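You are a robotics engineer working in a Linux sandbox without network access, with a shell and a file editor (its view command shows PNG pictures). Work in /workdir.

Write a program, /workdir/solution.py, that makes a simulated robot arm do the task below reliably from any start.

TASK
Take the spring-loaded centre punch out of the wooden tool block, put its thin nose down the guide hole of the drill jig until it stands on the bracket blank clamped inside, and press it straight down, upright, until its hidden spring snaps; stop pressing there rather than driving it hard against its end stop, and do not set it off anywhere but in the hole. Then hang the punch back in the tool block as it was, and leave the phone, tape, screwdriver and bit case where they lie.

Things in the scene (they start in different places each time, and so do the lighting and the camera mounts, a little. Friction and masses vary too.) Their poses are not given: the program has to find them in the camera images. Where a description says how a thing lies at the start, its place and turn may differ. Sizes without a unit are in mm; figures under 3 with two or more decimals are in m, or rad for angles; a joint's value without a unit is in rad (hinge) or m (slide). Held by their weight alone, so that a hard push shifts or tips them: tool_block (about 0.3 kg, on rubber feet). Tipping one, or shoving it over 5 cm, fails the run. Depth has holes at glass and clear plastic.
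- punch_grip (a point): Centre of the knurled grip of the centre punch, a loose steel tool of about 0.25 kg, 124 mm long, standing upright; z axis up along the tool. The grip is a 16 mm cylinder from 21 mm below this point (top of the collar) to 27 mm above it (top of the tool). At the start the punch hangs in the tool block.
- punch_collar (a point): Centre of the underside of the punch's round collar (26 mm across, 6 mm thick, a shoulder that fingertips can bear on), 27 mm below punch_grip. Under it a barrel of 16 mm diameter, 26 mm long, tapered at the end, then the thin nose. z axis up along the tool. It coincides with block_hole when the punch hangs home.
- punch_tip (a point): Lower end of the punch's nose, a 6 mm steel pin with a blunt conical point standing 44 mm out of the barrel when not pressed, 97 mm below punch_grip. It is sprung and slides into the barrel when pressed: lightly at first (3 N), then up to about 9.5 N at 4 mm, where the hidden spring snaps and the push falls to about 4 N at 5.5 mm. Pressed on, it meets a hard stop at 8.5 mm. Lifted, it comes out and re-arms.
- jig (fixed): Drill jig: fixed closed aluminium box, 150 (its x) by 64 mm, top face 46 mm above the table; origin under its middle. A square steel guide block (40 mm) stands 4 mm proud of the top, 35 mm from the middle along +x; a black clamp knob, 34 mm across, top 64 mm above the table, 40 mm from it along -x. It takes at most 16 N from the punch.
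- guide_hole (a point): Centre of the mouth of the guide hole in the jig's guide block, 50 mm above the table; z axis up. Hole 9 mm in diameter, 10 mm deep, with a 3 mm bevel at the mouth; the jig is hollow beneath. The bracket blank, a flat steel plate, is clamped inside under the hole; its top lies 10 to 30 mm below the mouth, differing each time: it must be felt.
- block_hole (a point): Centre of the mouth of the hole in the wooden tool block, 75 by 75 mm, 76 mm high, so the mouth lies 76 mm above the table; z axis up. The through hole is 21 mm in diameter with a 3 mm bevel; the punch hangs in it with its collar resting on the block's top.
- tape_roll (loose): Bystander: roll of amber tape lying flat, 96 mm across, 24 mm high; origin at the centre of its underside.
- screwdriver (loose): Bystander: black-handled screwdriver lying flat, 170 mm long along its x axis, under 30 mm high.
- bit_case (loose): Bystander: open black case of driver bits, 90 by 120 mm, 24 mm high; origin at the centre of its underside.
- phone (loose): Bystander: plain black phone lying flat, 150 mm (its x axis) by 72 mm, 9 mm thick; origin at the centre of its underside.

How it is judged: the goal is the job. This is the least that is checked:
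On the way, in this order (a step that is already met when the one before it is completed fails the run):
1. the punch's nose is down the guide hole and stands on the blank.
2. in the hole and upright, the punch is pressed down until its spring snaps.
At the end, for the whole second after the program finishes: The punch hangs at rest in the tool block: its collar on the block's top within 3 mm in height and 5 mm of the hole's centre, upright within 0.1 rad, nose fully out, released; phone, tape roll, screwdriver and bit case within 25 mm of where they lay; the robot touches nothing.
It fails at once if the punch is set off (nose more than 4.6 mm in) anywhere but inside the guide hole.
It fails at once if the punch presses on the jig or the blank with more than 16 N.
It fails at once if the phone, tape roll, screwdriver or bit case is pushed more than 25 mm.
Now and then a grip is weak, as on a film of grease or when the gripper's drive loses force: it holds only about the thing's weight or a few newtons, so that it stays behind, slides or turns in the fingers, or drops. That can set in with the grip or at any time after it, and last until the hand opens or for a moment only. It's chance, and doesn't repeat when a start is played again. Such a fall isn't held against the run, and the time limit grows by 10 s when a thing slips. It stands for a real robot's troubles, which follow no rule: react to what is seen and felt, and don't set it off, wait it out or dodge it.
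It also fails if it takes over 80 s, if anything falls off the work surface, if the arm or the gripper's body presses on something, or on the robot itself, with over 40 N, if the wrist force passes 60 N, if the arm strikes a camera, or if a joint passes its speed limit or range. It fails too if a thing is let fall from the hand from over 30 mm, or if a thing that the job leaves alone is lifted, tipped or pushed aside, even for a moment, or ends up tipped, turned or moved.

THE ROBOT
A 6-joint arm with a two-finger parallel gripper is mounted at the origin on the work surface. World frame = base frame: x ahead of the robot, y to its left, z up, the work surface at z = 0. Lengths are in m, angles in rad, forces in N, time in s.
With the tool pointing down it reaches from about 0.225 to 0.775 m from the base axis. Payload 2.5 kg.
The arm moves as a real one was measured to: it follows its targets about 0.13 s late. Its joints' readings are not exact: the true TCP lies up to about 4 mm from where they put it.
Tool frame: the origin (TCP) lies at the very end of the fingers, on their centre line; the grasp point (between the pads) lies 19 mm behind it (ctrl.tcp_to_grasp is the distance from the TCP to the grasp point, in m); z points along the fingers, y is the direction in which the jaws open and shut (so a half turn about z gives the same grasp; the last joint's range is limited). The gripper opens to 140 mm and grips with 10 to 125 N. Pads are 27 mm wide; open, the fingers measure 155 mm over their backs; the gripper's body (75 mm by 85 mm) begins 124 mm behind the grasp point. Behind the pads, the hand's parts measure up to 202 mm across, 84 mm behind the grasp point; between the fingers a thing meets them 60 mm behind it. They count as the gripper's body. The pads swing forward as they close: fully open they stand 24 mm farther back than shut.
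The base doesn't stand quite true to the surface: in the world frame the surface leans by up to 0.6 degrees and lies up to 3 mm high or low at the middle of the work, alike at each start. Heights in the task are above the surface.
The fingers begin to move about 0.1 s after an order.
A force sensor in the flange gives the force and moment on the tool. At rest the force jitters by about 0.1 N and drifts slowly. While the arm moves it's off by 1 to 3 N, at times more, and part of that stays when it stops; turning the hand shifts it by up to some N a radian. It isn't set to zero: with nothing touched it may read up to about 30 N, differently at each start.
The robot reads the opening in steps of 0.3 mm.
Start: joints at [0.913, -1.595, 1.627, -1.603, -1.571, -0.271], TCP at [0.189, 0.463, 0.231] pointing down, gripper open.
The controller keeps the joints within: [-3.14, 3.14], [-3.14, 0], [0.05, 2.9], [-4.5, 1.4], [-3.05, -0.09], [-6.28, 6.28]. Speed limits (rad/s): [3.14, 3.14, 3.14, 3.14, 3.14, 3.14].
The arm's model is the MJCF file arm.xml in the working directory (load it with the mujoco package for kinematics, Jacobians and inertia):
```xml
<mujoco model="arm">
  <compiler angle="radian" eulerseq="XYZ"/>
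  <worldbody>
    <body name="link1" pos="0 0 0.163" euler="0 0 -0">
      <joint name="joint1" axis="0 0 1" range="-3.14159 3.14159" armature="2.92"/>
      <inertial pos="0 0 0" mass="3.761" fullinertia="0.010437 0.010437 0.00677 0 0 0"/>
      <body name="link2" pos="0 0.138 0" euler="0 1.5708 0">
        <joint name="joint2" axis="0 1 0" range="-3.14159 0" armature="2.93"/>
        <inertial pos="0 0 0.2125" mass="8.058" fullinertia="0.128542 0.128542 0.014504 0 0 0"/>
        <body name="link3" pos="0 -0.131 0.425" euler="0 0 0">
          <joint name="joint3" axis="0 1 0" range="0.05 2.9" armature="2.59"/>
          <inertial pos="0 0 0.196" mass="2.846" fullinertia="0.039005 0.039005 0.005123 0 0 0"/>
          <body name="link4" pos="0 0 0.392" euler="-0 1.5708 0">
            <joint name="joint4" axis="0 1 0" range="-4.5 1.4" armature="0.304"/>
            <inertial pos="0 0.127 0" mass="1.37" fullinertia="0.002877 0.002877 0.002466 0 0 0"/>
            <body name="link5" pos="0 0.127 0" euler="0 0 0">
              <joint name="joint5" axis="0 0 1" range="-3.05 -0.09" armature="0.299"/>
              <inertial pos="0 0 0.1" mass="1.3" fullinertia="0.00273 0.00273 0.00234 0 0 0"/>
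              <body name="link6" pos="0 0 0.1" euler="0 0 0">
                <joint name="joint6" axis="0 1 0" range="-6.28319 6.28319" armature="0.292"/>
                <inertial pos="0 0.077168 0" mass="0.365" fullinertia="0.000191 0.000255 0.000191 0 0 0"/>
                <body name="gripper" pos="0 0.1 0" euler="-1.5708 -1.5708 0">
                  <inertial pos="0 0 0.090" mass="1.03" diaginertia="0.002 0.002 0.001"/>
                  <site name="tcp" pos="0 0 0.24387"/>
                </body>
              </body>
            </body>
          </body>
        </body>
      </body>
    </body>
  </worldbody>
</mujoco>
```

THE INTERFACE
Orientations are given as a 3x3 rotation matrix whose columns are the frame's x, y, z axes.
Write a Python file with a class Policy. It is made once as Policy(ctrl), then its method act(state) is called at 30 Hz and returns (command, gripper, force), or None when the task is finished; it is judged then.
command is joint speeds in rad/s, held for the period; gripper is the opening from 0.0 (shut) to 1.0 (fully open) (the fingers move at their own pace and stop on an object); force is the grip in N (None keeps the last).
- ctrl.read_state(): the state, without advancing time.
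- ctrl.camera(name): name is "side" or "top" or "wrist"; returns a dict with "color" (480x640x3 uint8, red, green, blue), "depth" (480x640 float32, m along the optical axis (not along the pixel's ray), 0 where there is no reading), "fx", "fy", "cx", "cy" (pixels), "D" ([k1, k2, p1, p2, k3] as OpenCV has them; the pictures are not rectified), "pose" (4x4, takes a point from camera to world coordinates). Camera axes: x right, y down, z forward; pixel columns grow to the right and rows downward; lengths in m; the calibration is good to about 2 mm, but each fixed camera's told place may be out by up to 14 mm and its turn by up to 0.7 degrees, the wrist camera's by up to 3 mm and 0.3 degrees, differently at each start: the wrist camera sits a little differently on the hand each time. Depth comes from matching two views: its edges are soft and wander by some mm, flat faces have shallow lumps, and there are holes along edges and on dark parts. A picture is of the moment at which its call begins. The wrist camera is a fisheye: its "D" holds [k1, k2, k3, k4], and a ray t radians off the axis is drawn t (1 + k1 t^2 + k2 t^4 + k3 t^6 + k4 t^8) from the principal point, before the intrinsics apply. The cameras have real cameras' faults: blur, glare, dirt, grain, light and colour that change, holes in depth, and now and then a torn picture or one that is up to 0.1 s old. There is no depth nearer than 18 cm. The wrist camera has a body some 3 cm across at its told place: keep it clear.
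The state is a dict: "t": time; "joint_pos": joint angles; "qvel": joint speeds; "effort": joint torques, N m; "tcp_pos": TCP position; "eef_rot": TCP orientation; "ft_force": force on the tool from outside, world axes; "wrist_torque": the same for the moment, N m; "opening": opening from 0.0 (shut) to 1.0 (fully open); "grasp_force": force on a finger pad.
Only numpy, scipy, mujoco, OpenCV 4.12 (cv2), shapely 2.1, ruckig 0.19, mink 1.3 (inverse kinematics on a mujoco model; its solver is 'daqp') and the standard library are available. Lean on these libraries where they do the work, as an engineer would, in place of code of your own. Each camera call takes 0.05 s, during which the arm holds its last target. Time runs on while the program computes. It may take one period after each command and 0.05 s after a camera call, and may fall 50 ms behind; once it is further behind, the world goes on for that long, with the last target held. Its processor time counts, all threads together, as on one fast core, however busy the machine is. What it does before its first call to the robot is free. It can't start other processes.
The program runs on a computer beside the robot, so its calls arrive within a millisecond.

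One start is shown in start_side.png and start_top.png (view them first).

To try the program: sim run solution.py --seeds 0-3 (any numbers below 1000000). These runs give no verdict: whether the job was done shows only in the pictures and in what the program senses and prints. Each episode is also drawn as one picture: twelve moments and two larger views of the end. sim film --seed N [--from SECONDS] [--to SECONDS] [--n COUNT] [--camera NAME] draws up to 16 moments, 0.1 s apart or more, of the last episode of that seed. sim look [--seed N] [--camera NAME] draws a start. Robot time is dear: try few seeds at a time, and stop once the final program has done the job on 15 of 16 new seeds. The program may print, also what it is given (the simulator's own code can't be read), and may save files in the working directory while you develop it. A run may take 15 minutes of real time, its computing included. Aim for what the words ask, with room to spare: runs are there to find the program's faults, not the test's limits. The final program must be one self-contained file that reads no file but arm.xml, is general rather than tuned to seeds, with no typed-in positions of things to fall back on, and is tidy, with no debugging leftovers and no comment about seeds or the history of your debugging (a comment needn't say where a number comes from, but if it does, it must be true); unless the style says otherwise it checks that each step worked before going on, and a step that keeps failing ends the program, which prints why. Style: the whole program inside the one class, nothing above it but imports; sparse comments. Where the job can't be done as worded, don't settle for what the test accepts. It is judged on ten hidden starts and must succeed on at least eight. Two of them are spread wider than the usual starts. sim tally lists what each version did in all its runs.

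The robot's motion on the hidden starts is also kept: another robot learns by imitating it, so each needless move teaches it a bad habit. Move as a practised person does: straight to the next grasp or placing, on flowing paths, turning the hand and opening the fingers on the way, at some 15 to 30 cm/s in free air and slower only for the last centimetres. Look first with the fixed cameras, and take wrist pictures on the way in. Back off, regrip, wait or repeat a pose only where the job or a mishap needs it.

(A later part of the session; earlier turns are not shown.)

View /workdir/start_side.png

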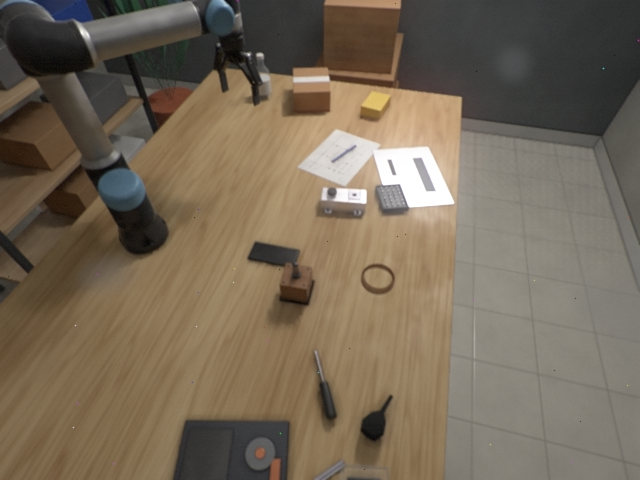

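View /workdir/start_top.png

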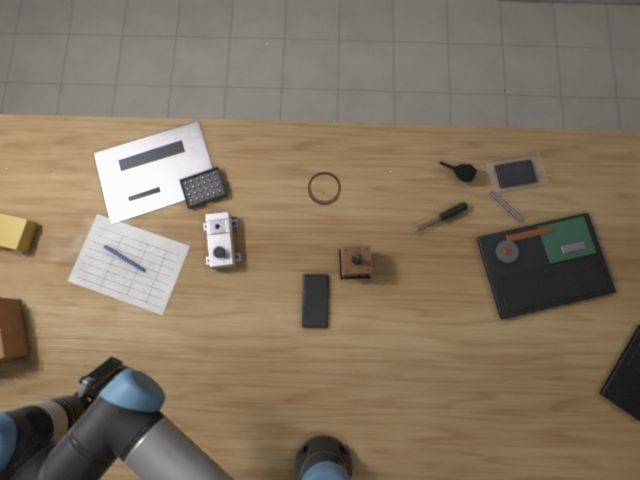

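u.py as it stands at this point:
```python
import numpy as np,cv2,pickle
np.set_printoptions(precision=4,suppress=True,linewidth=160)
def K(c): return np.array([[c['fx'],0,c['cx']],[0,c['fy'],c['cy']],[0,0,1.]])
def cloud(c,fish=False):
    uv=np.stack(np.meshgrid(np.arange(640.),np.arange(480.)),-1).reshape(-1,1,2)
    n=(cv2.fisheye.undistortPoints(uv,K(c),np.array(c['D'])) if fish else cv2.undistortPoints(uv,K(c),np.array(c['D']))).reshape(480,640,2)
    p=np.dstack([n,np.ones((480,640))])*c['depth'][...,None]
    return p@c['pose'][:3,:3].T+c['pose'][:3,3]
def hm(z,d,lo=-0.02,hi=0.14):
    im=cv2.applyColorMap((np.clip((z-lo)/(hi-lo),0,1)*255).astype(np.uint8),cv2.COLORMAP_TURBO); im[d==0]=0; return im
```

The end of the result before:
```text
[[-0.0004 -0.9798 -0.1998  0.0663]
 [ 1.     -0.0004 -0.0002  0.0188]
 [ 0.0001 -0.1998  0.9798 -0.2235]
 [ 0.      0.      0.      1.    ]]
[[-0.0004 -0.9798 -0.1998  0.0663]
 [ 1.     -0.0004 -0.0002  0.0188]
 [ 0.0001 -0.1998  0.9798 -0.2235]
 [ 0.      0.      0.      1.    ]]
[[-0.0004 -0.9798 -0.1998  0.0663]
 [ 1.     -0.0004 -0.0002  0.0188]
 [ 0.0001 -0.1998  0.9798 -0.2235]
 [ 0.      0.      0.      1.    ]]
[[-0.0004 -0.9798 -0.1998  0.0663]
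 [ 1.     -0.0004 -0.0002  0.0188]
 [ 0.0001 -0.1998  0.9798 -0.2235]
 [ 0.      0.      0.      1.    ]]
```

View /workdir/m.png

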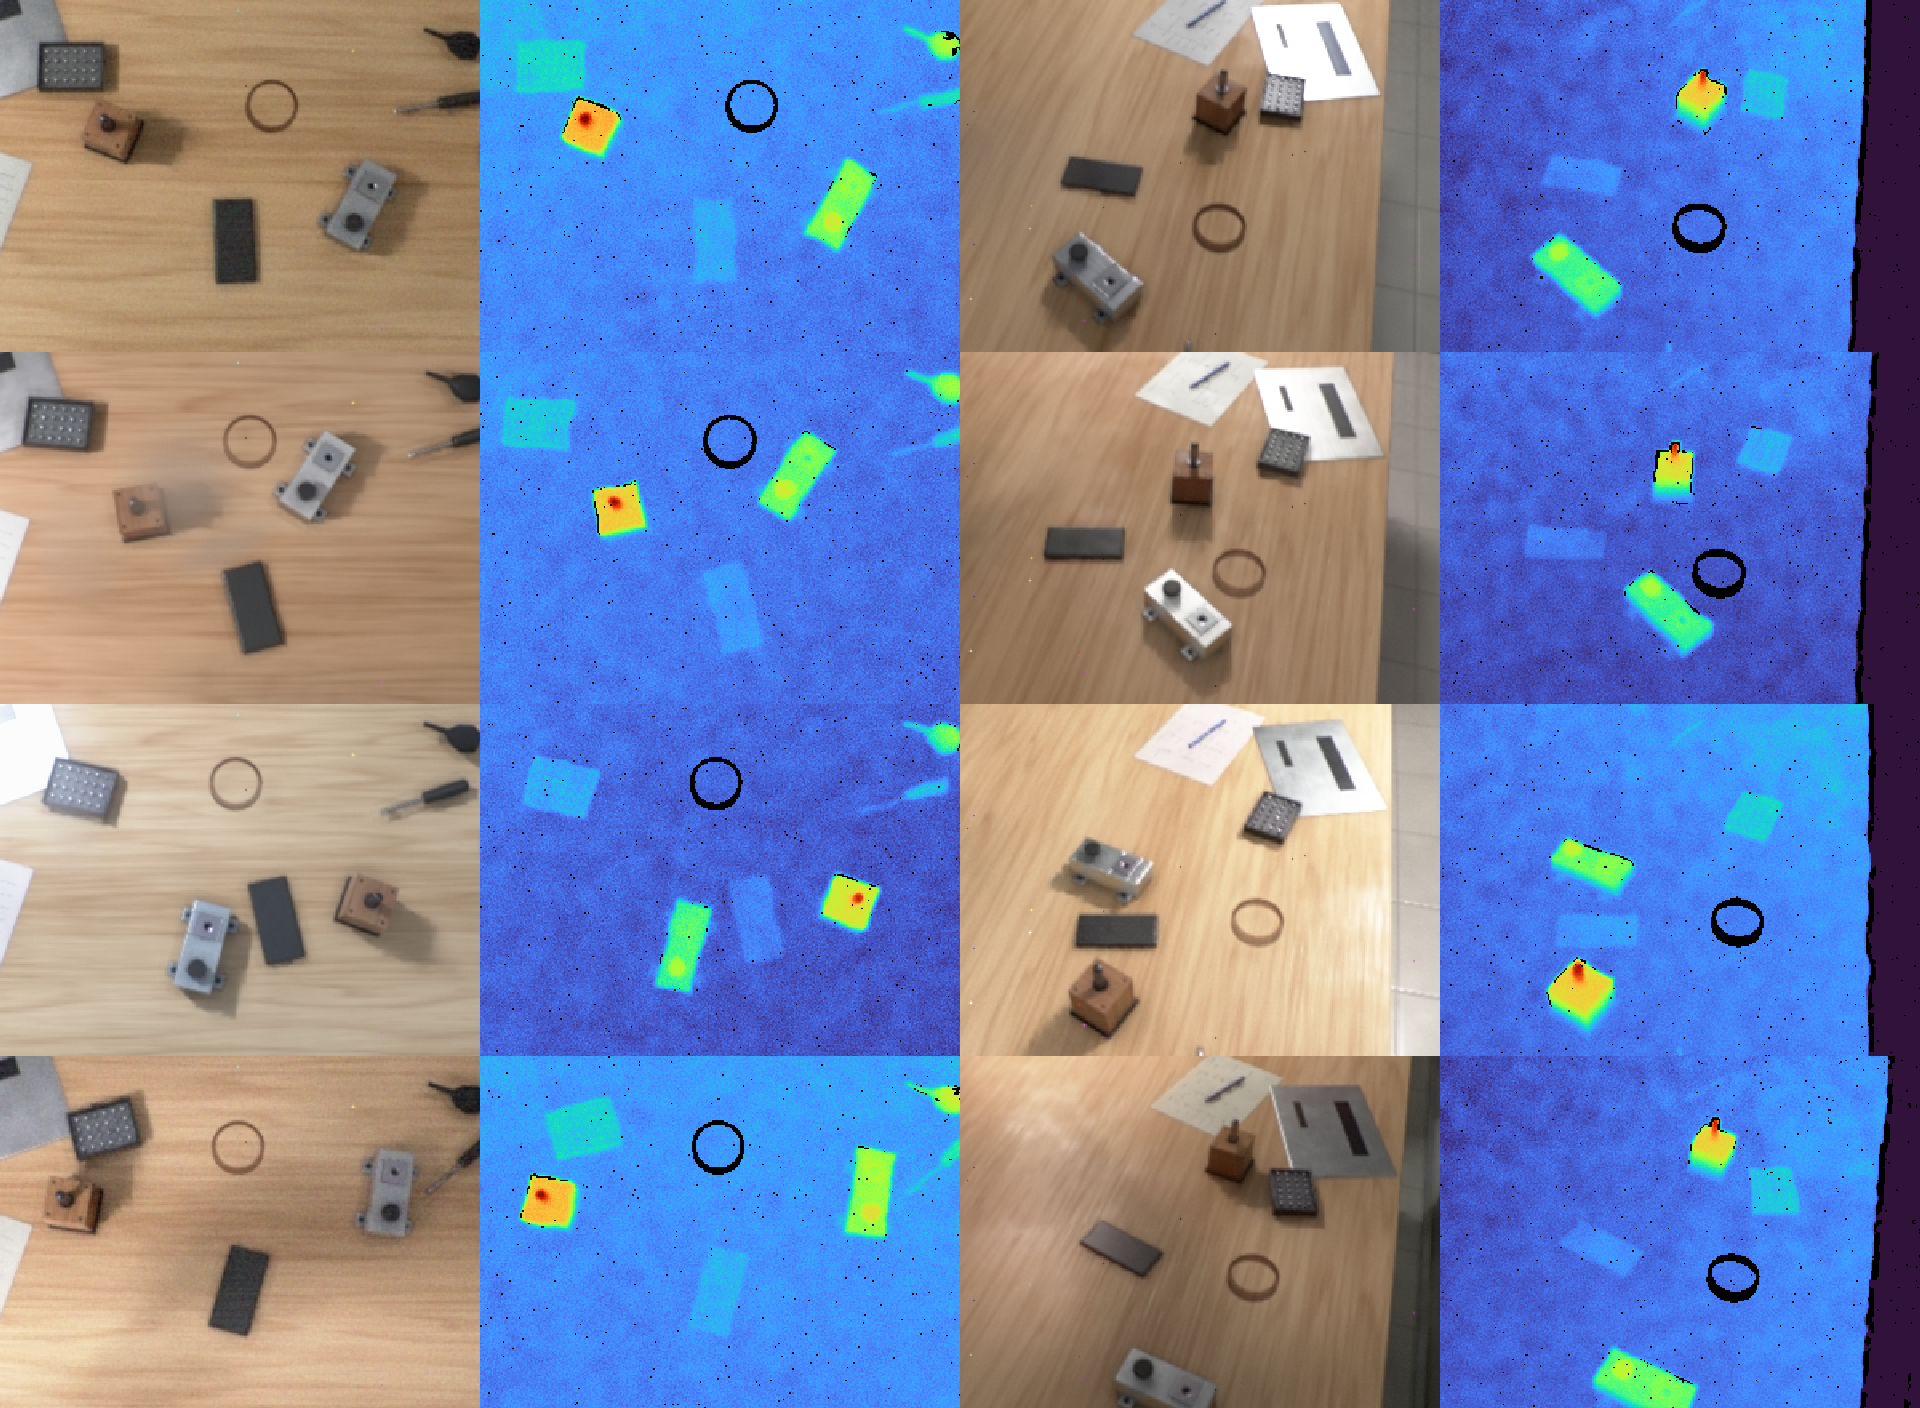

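```bash
cd /workdir; cat > ex.py <<'E'
import numpy as np, cv2, mujoco, pickle, os, time
from ruckig import Ruckig, InputParameter, OutputParameter, Result
from scipy.spatial.transform import Rotation as Rot
class Policy:
    DT=1/30
    def __init__(s, ctrl):
        s.c=ctrl
        s.m=mujoco.MjModel.from_xml_path('arm.xml'); s.d=mujoco.MjData(s.m)
        s.otg=Ruckig(4,s.DT); s.inp=InputParameter(4); s.out=OutputParameter(4)
        s.g=None; s.open=1.0; s.force=40; s.log=[]; s.pics=[]
    def fk(s,q):
        s.d.qpos[:]=q; mujoco.mj_kinematics(s.m,s.d); mujoco.mj_comPos(s.m,s.d)
        return s.d.site_xpos[0].copy(), s.d.site_xmat[0].reshape(3,3).copy()
    def ik(s,x):
        c,n=np.cos(x[3]),np.sin(x[3]); R=np.array([[c,n,0],[n,-c,0],[0,0,-1]])
        q=s.q.copy(); J=np.zeros((6,6))
        for _ in range(3):
            p,r=s.fk(q); mujoco.mj_jacSite(s.m,s.d,J[:3],J[3:],0)
            q+=np.linalg.solve(J,np.r_[x[:3]-p,Rot.from_matrix(R@r.T).as_rotvec()])
        return q
    def act(s,st):
        s.st=st
        if s.g is None:
            s.q=np.array(st['joint_pos']); p,R=s.fk(s.q)
            s.inp.current_position=[*p,np.arctan2(R[1,0],R[0,0])]; s.aim(s.inp.current_position)
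            s.g=s.run()
        try: next(s.g)
        except StopIteration:
            pickle.dump((s.log,s.pics),open(f'd/e_{s.tag}.pkl','wb')); return None
        s.done=s.otg.update(s.inp,s.out)==Result.Finished; s.out.pass_to_input(s.inp)
        q=s.ik(np.array(s.inp.current_position)); v=(q-s.q)/s.DT; s.q=q
        s.log.append((st,q,list(s.inp.current_position)))
        return v,s.open,s.force
    def aim(s,x,v=.25):
        s.inp.target_position=list(x); s.inp.max_velocity=[v,v,v,1.2]; s.inp.max_acceleration=[.8,.8,.8,3]; s.inp.max_jerk=[5,5,5,20]; s.done=False
    def go(s,x,v=.25,every=0):
        s.aim(x,v); i=0
        while not s.done:
            i+=1
            if every and i%every==0: s.snap('mv')
            yield
    def wait(s,t):
        for _ in range(int(t*30)): yield
    def snap(s,tag,n='wrist'):
        st=s.c.read_state(); c=s.c.camera(n); s.pics.append((tag,st,c)); return c
    def cloud(s,c,fish):
        K=np.array([[c['fx'],0,c['cx']],[0,c['fy'],c['cy']],[0,0,1.]])
        v,u=np.nonzero(c['depth']>0); uv=np.c_[u,v].astype(float)[:,None]
        n=(cv2.fisheye.undistortPoints if fish else cv2.undistortPoints)(uv,K,np.array(c['D']))[:,0]
        return (np.c_[n,np.ones(len(n))]*c['depth'][v,u][:,None])@c['pose'][:3,:3].T+c['pose'][:3,3]
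    def run(s):
        P=s.cloud(s.snap('top','top'),False)
        P=P[(P[:,0]>.2)&(P[:,0]<.8)&(abs(P[:,1])<.42)&(abs(P[:,2])<.2)]
        A=np.c_[P[:,:2],np.ones(len(P))]; k=abs(P[:,2]-np.median(P[:,2]))<.015
        for _ in range(3):
            w=np.linalg.lstsq(A[k],P[k,2],rcond=None)[0]; h=P[:,2]-A@w; k=abs(h)<.006
        def blob(lo,hi):
            Q=P[(h>lo)&(h<hi)]; ij=((Q[:,:2]+[0,.5])/.005).astype(int); M=np.zeros((200,200),np.uint8); M[ij[:,0],ij[:,1]]=1
            n,L=cv2.connectedComponents(M); l=L[ij[:,0],ij[:,1]]; return Q[l==np.bincount(l).argmax()]
        B=blob(.068,.086); J=blob(.038,.056)
        b=np.array(cv2.minAreaRect(B[:,:2].astype('f4'))[0]); j=np.array(cv2.minAreaRect(J[:,:2].astype('f4'))[0])
        ax=np.linalg.svd(J[:,:2]-j,full_matrices=False)[2][0]; ax*=np.sign(ax[0]); hole=j+.035*ax
        s.tag='%d_%d'%(b[0]*1000,b[1]*1000); print(s.tag,b,hole)
        yaw=np.arctan2(b[1],b[0]); s.open=.45
        yield from s.go([*b,.17,yaw],every=10); yield from s.wait(.4)
        W=s.cloud(s.snap('above'),True); s.snap('above')
        W=W[np.linalg.norm(W[:,:2]-b,axis=1)<.08]; T=W[abs(W[:,2]-.076)<.012]; zt=np.median(T[:,2]); T=T[abs(T[:,2]-zt)<.005]
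        r=cv2.minAreaRect(T[:,:2].astype('f4')); U=W[(W[:,2]>zt+.04)&(W[:,2]<zt+.062)&(np.linalg.norm(W[:,:2]-r[0],axis=1)<.018)]
        print(r,zt,np.median(U,0),len(U)); b=np.median(U,0)[:2]
        yield from s.go([*b,zt+.010,yaw],.1,every=8); yield from s.wait(.4); s.snap('pre')
        s.open=0; yield from s.wait(1.2); s.snap('shut')
        yield from s.go([*b,.185,yaw],.15); yield from s.wait(.5); s.snap('up')
        yield from s.go([*hole,.185,yaw],every=12); yield from s.wait(.4); s.snap('jig')
        yield from s.go([*hole,.155,yaw],.1); yield from s.wait(.4); s.snap('jig2'); s.snap('side','side')
        yield from s.go([*hole,.145,yaw],.006); yield from s.wait(.6); s.snap('jig3')
        yield from s.go([*hole,.185,yaw],.15)
        yield from s.go([*b,.185,yaw]); yield from s.wait(.4); s.snap('back')
        yield from s.go([*b,zt+.011,yaw],.08); s.open=.4; yield from s.wait(.8); s.snap('rel')
        yield from s.go([*b,.17,yaw])
E
time sim run ex.py --seeds 0-2; ls d pics
```

```text
seed 0: ran (20.83 s)
  peaks (forces smoothed over 0.04 s; joint_speed as a share of its limit): {'wrist_N': 3.6, 'joint_speed': 0.19}
  printed:
    591_194 [0.59129894 0.19463953] [ 0.68193356 -0.13171553]
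    ((0.579044759273529, 0.19872388243675232), (0.07882174849510193, 0.08000165969133377), 7.8491716384887695) 0.07838652089199127 [0.58237588 0.19492039 0.13058758] 112
seed 1: ran (21.63 s)
  peaks (forces smoothed over 0.04 s; joint_speed as a share of its limit): {'wrist_N': 6.48, 'joint_speed': 0.23}
  printed:
    592_-90 [ 0.59228945 -0.09034099] [0.4213182  0.22415174]
    ((0.602382481098175, -0.10531110316514969), (0.0752602219581604, 0.07484997808933258), 85.62752532958984) 0.07510193745258836 [ 0.60519522 -0.10534734  0.12766057] 80
seed 2: ran (22.25 s)
  peaks (forces smoothed over 0.04 s; joint_speed as a share of its limit): {'wrist_N': 3.38, 'joint_speed': 0.17}
  printed:
    645_253 [0.64532346 0.25375587] [ 0.55041785 -0.20805719]
    ((0.6307779550552368, 0.25418221950531006), (0.07050275802612305, 0.07623245567083359), 69.07521057128906) 0.07653967091931058 [0.63305063 0.2524303  0.12837932] 108
seed 0 drawn, picture: /workdir/pics/film_11_0.png
seed 1 drawn, picture: /workdir/pics/film_11_1.png
seed 2 drawn, picture: /workdir/pics/film_11_2.png
3 run
d:
e_591_194.pkl
e_592_-90.pkl
e_645_253.pkl
s0.pkl
s1.pkl
s2.pkl
s3.pkl
s4.pkl
s5.pkl
s6.pkl
s7.pkl

pics:
film_11_0.png
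film_11_1.png
film_11_2.png
look_1.png
look_2.png
look_3.png
look_4.png
look_5.png
look_6.png
look_7.png
look_8.png

real	1m55.861s
user	0m0.061s
sys	0m0.032s
```

```bash
cd /workdir; cat >> u.py <<'E'
def proj(c,P):
    P=(np.atleast_2d(P)-c['pose'][:3,3])@c['pose'][:3,:3]
    return cv2.fisheye.projectPoints(P[:,None].astype(float),np.zeros(3),np.zeros(3),K(c),np.array(c['D']))[0][:,0]
E
python -c "
from u import *
import glob
rows=[]
for f in sorted(glob.glob('d/e_*')):
    log,pics=pickle.load(open(f,'rb'))
    D={t:(st,c) for t,st,c in pics}
    r=[]
    for t in ['above','pre','shut','up','jig','jig2','jig3','back']:
        st,c=D[t]; im=c['color'][200:330,250:350,::-1]
        im=(255*(im/255)**.7).astype('u1')
        r.append(cv2.resize(im,None,fx=4.5,fy=4.5,interpolation=cv2.INTER_CUBIC))
    rows.append(np.vstack([np.hstack(r[:4]),np.hstack(r[4:])]))
    cv2.imwrite('m%d.png'%len(rows),rows[-1])
"
```

View /workdir/m1.png

View /workdir/m2.png

View /workdir/pics/film_11_2.png

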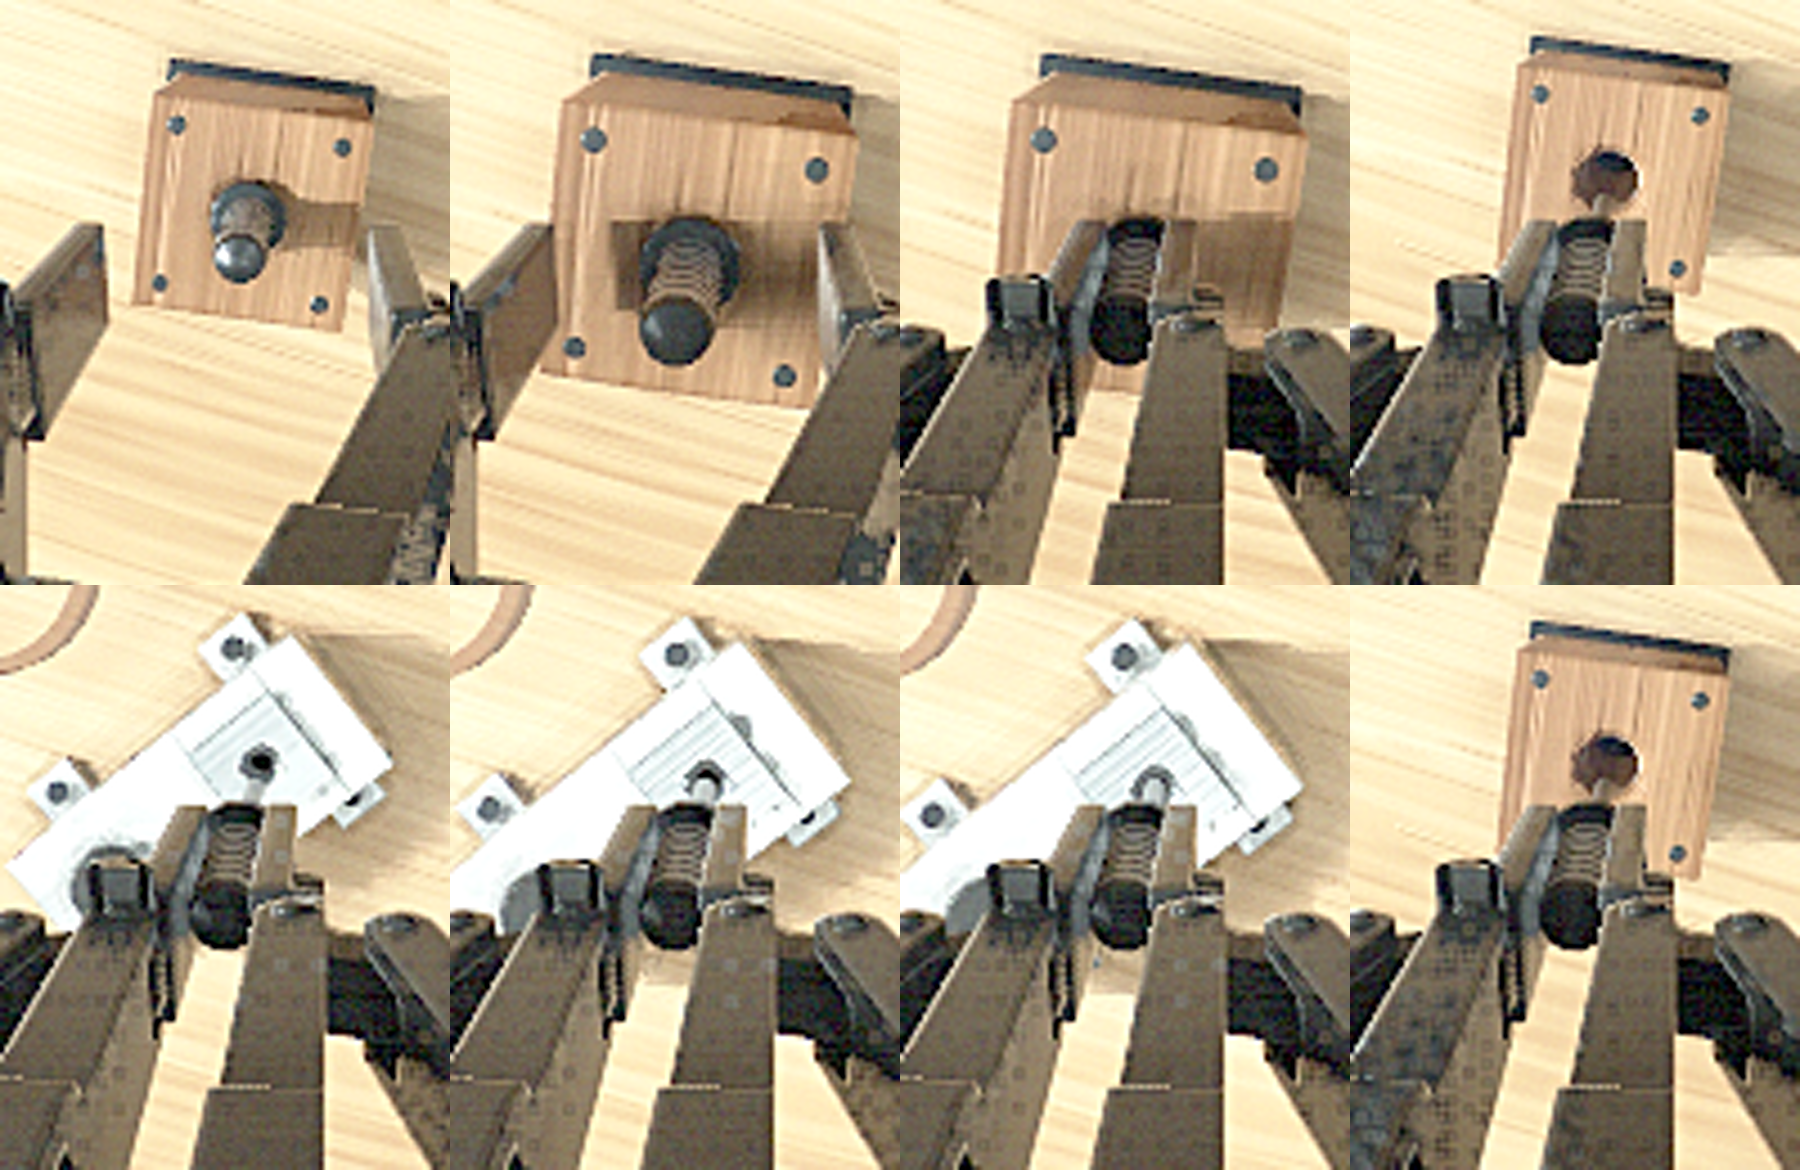

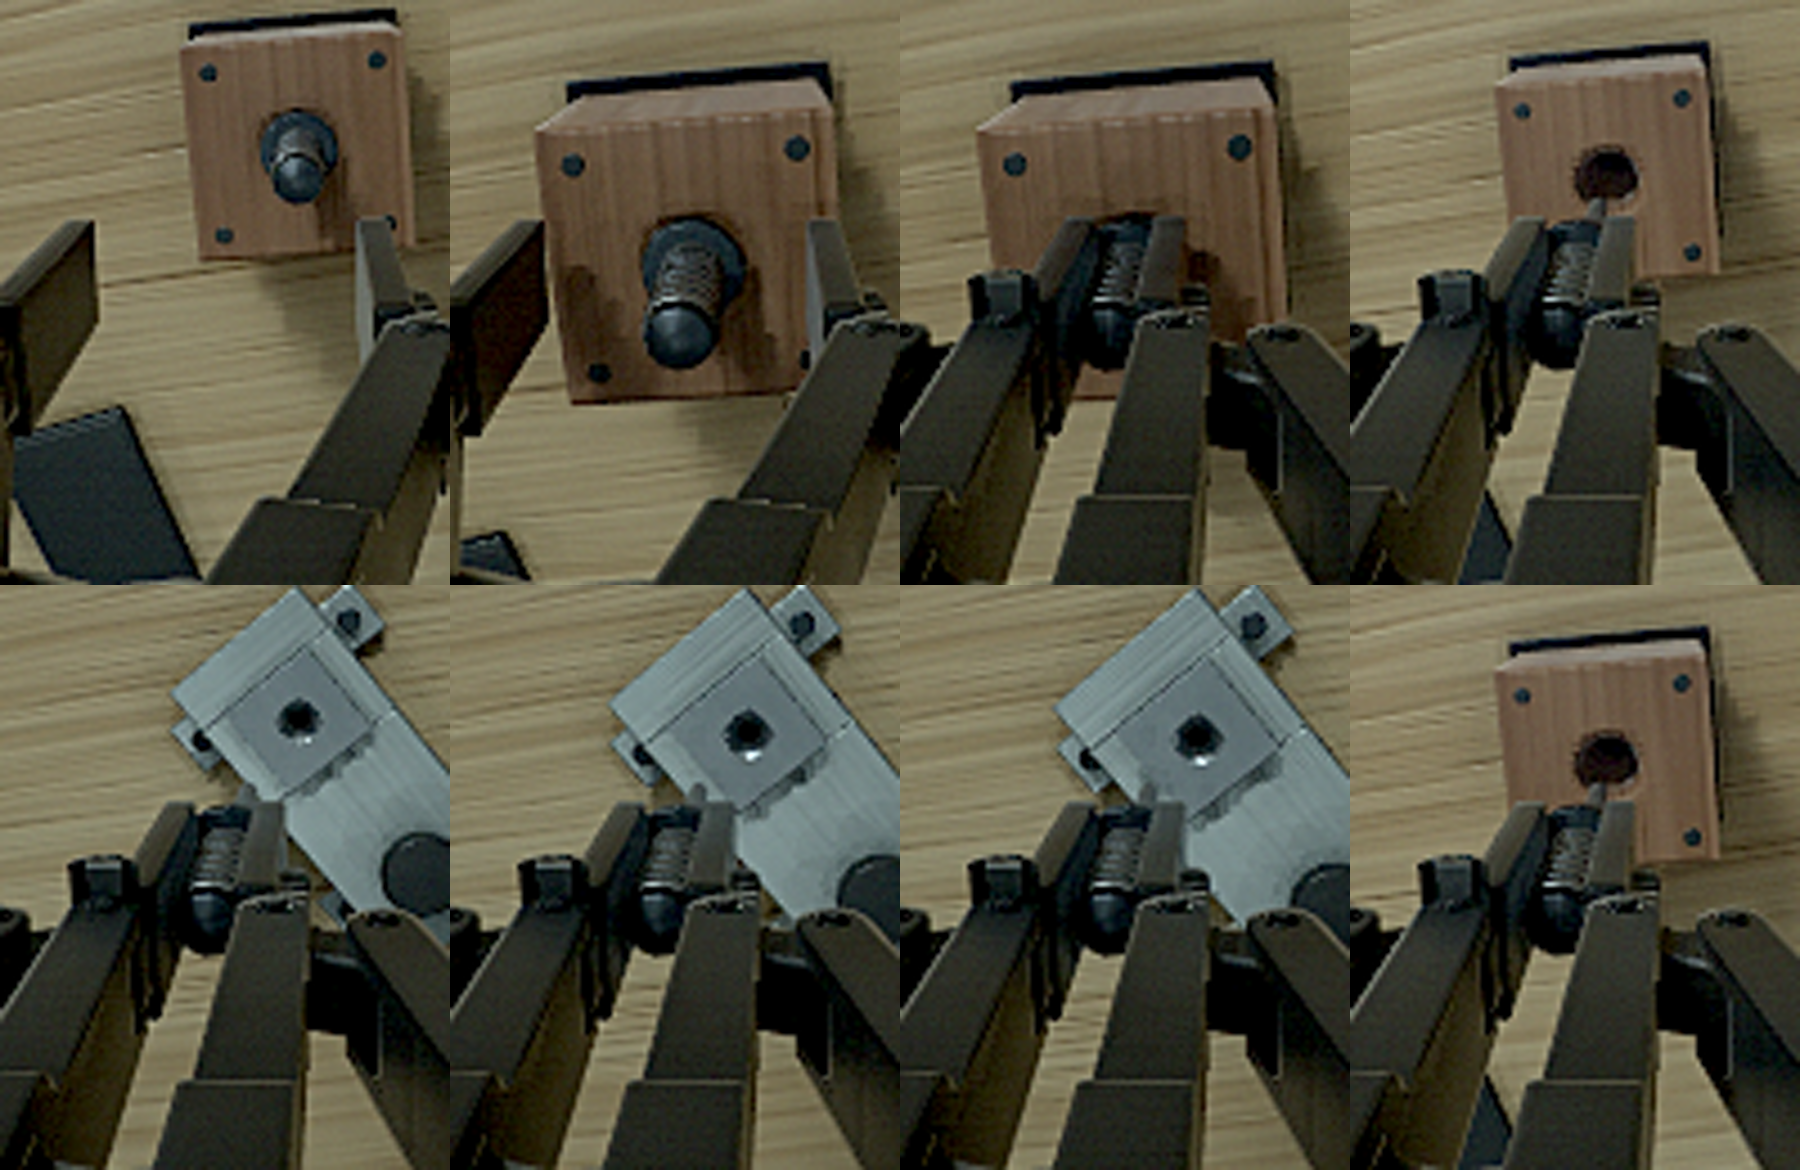

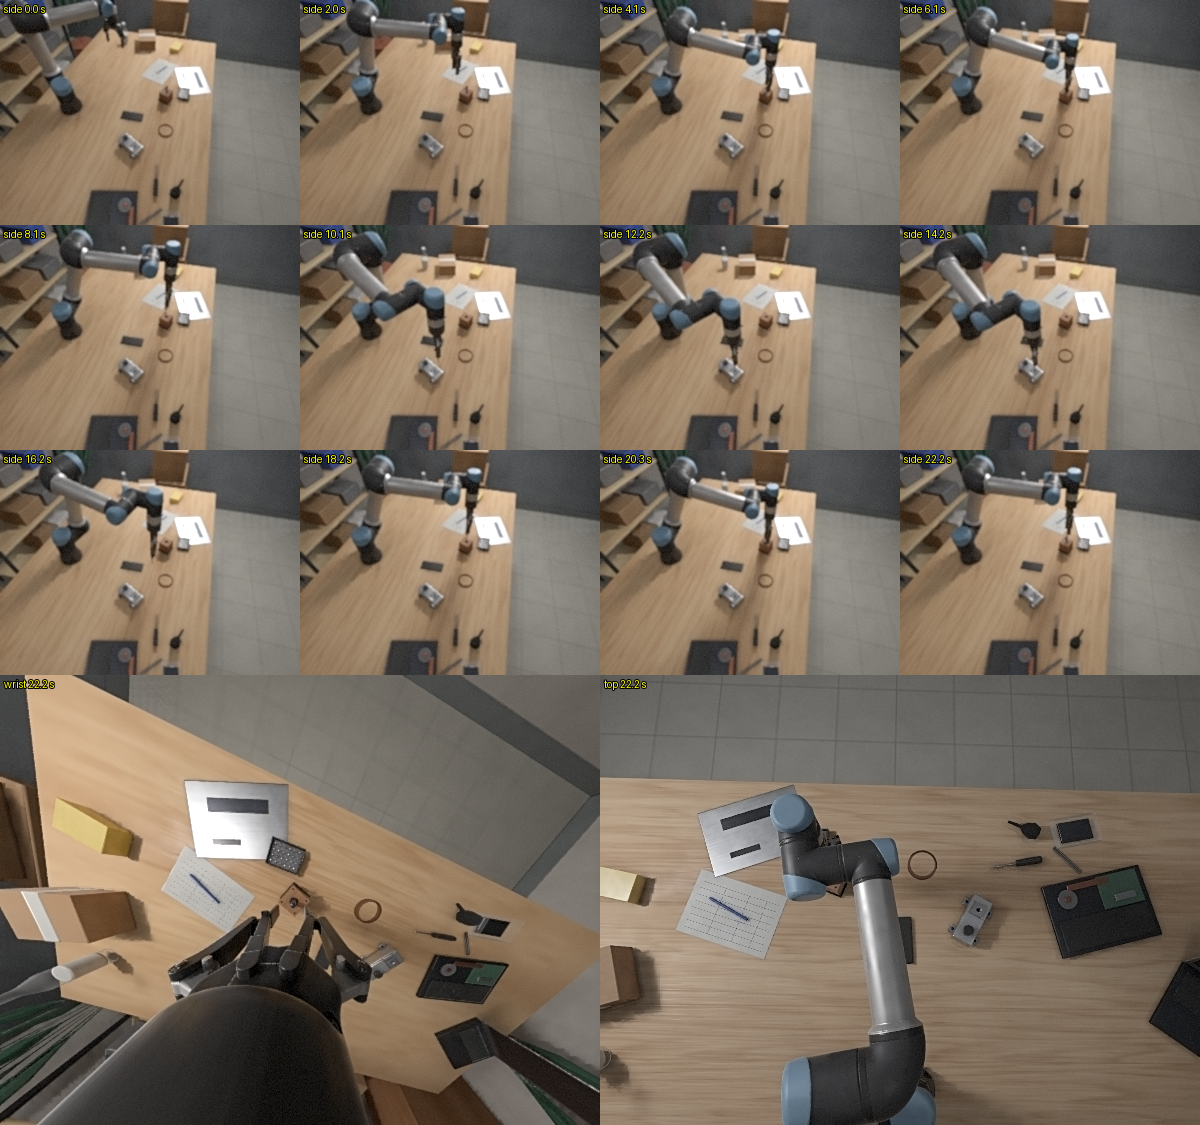

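```bash
cd /workdir; cat >> u.py <<'E'
def plot(t,ys,w=1800,h=260,names=None):
    out=[]
    for k,Y in enumerate(ys):
        Y=np.asarray(Y,float).reshape(len(t),-1); im=np.full((h,w,3),255,'u1'); lo,hi=Y.min(),Y.max()+1e-9
        X=(60+(np.asarray(t)-t[0])/(t[-1]-t[0])*(w-70))
        for s in np.arange(np.ceil(t[0]),t[-1]):
            x=int(60+(s-t[0])/(t[-1]-t[0])*(w-70)); cv2.line(im,(x,0),(x,h),(225,)*3); cv2.putText(im,'%d'%s,(x,h-3),0,.4,(0,0,0))
        for v in np.linspace(lo,hi,7):
            y=int(h-15-(v-lo)/(hi-lo)*(h-30)); cv2.line(im,(60,y),(w,y),(225,)*3); cv2.putText(im,'%.3g'%v,(0,y),0,.4,(0,0,0))
        for j in range(Y.shape[1]):
            cv2.polylines(im,[np.c_[X,h-15-(Y[:,j]-lo)/(hi-lo)*(h-30)].astype('i4')],False,[(0,0,255),(0,160,0),(255,0,0),(0,0,0)][j%4],1,cv2.LINE_AA)
        if names: cv2.putText(im,names[k],(70,14),0,.5,(0,0,0))
        out.append(im)
    return np.vstack(out)
E
python -c "
from u import *
import glob
rows=[];pl=[]
for f in sorted(glob.glob('d/e_*')):
    log,pics=pickle.load(open(f,'rb'))
    D={t:(st,c) for t,st,c in pics}
    r=[]
    for t in ['above','pre','shut','up','jig']:
        st,c=D[t]; P=cloud(c,True); im=hm(P[...,2],c['depth'],0,.24)[200:330,250:350]
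        r.append(cv2.resize(im,None,fx=3.6,fy=3.6,interpolation=cv2.INTER_NEAREST))
    rows.append(np.hstack(r))
    t=np.array([l[0]['t'] for l in log]); F=np.array([l[0]['ft_force'] for l in log]); p=np.array([l[0]['tcp_pos'] for l in log]); x=np.array([l[2][:3] for l in log])
    pl.append(plot(t,[F-F[0]],h=300))
    print(D['shut'][0]['opening']*140,D['shut'][0]['grasp_force'],D['pre'][0]['opening']*140, np.unique(np.round(np.diff(t),3),return_counts=True))
    for k in ['above','pre','jig','jig3','back']:
        i=np.searchsorted(t,D[k][0]['t'])-1; print(k,(p[i]-x[i])*1000)
M=np.array([l[0]['wrist_torque'] for l in log])
pl.append(plot(t,[M-M[0],p-p[-1],np.clip(p-x,-.003,.003),[[l[0]['opening']*140,l[0]['grasp_force']] for l in log]],h=220))
cv2.imwrite('m1.png',np.vstack(rows));cv2.imwrite('m2.png',np.vstack(pl))
"
```

View /workdir/m1.png

View /workdir/m2.png

```text
14.189999999999998 39.41536989424094 63.029999999999994 (array([0.033, 0.083, 0.133]), array([522,  22,   2]))
above [ 0.0276 -0.0005  0.0402]
pre [-0.0018  0.0061  0.0051]
jig [-0.1292  0.0585 -0.3116]
jig3 [-0.1418  0.0636 -0.3093]
back [-0.1402 -0.0083 -0.2576]
14.189999999999998 40.314665137047996 63.029999999999994 (array([0.033, 0.083, 0.133]), array([541,  24,   2]))
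above [-0.0307  0.0362  0.0369]
pre [0.0012 0.0012 0.0075]
jig [-0.1511 -0.0298 -0.2163]
jig3 [-0.1676 -0.0332 -0.2147]
back [-0.1451  0.0707 -0.2899]
14.189999999999998 39.4620839197631 63.029999999999994 (array([0.033, 0.083, 0.133]), array([562,  23,   2]))
above [0.0297 0.0226 0.0364]
pre [ 0.0043 -0.0034  0.0077]
jig [-0.1009  0.067  -0.2126]
jig3 [-0.1131  0.0752 -0.2117]
back [-0.1171 -0.0257 -0.2642]
```

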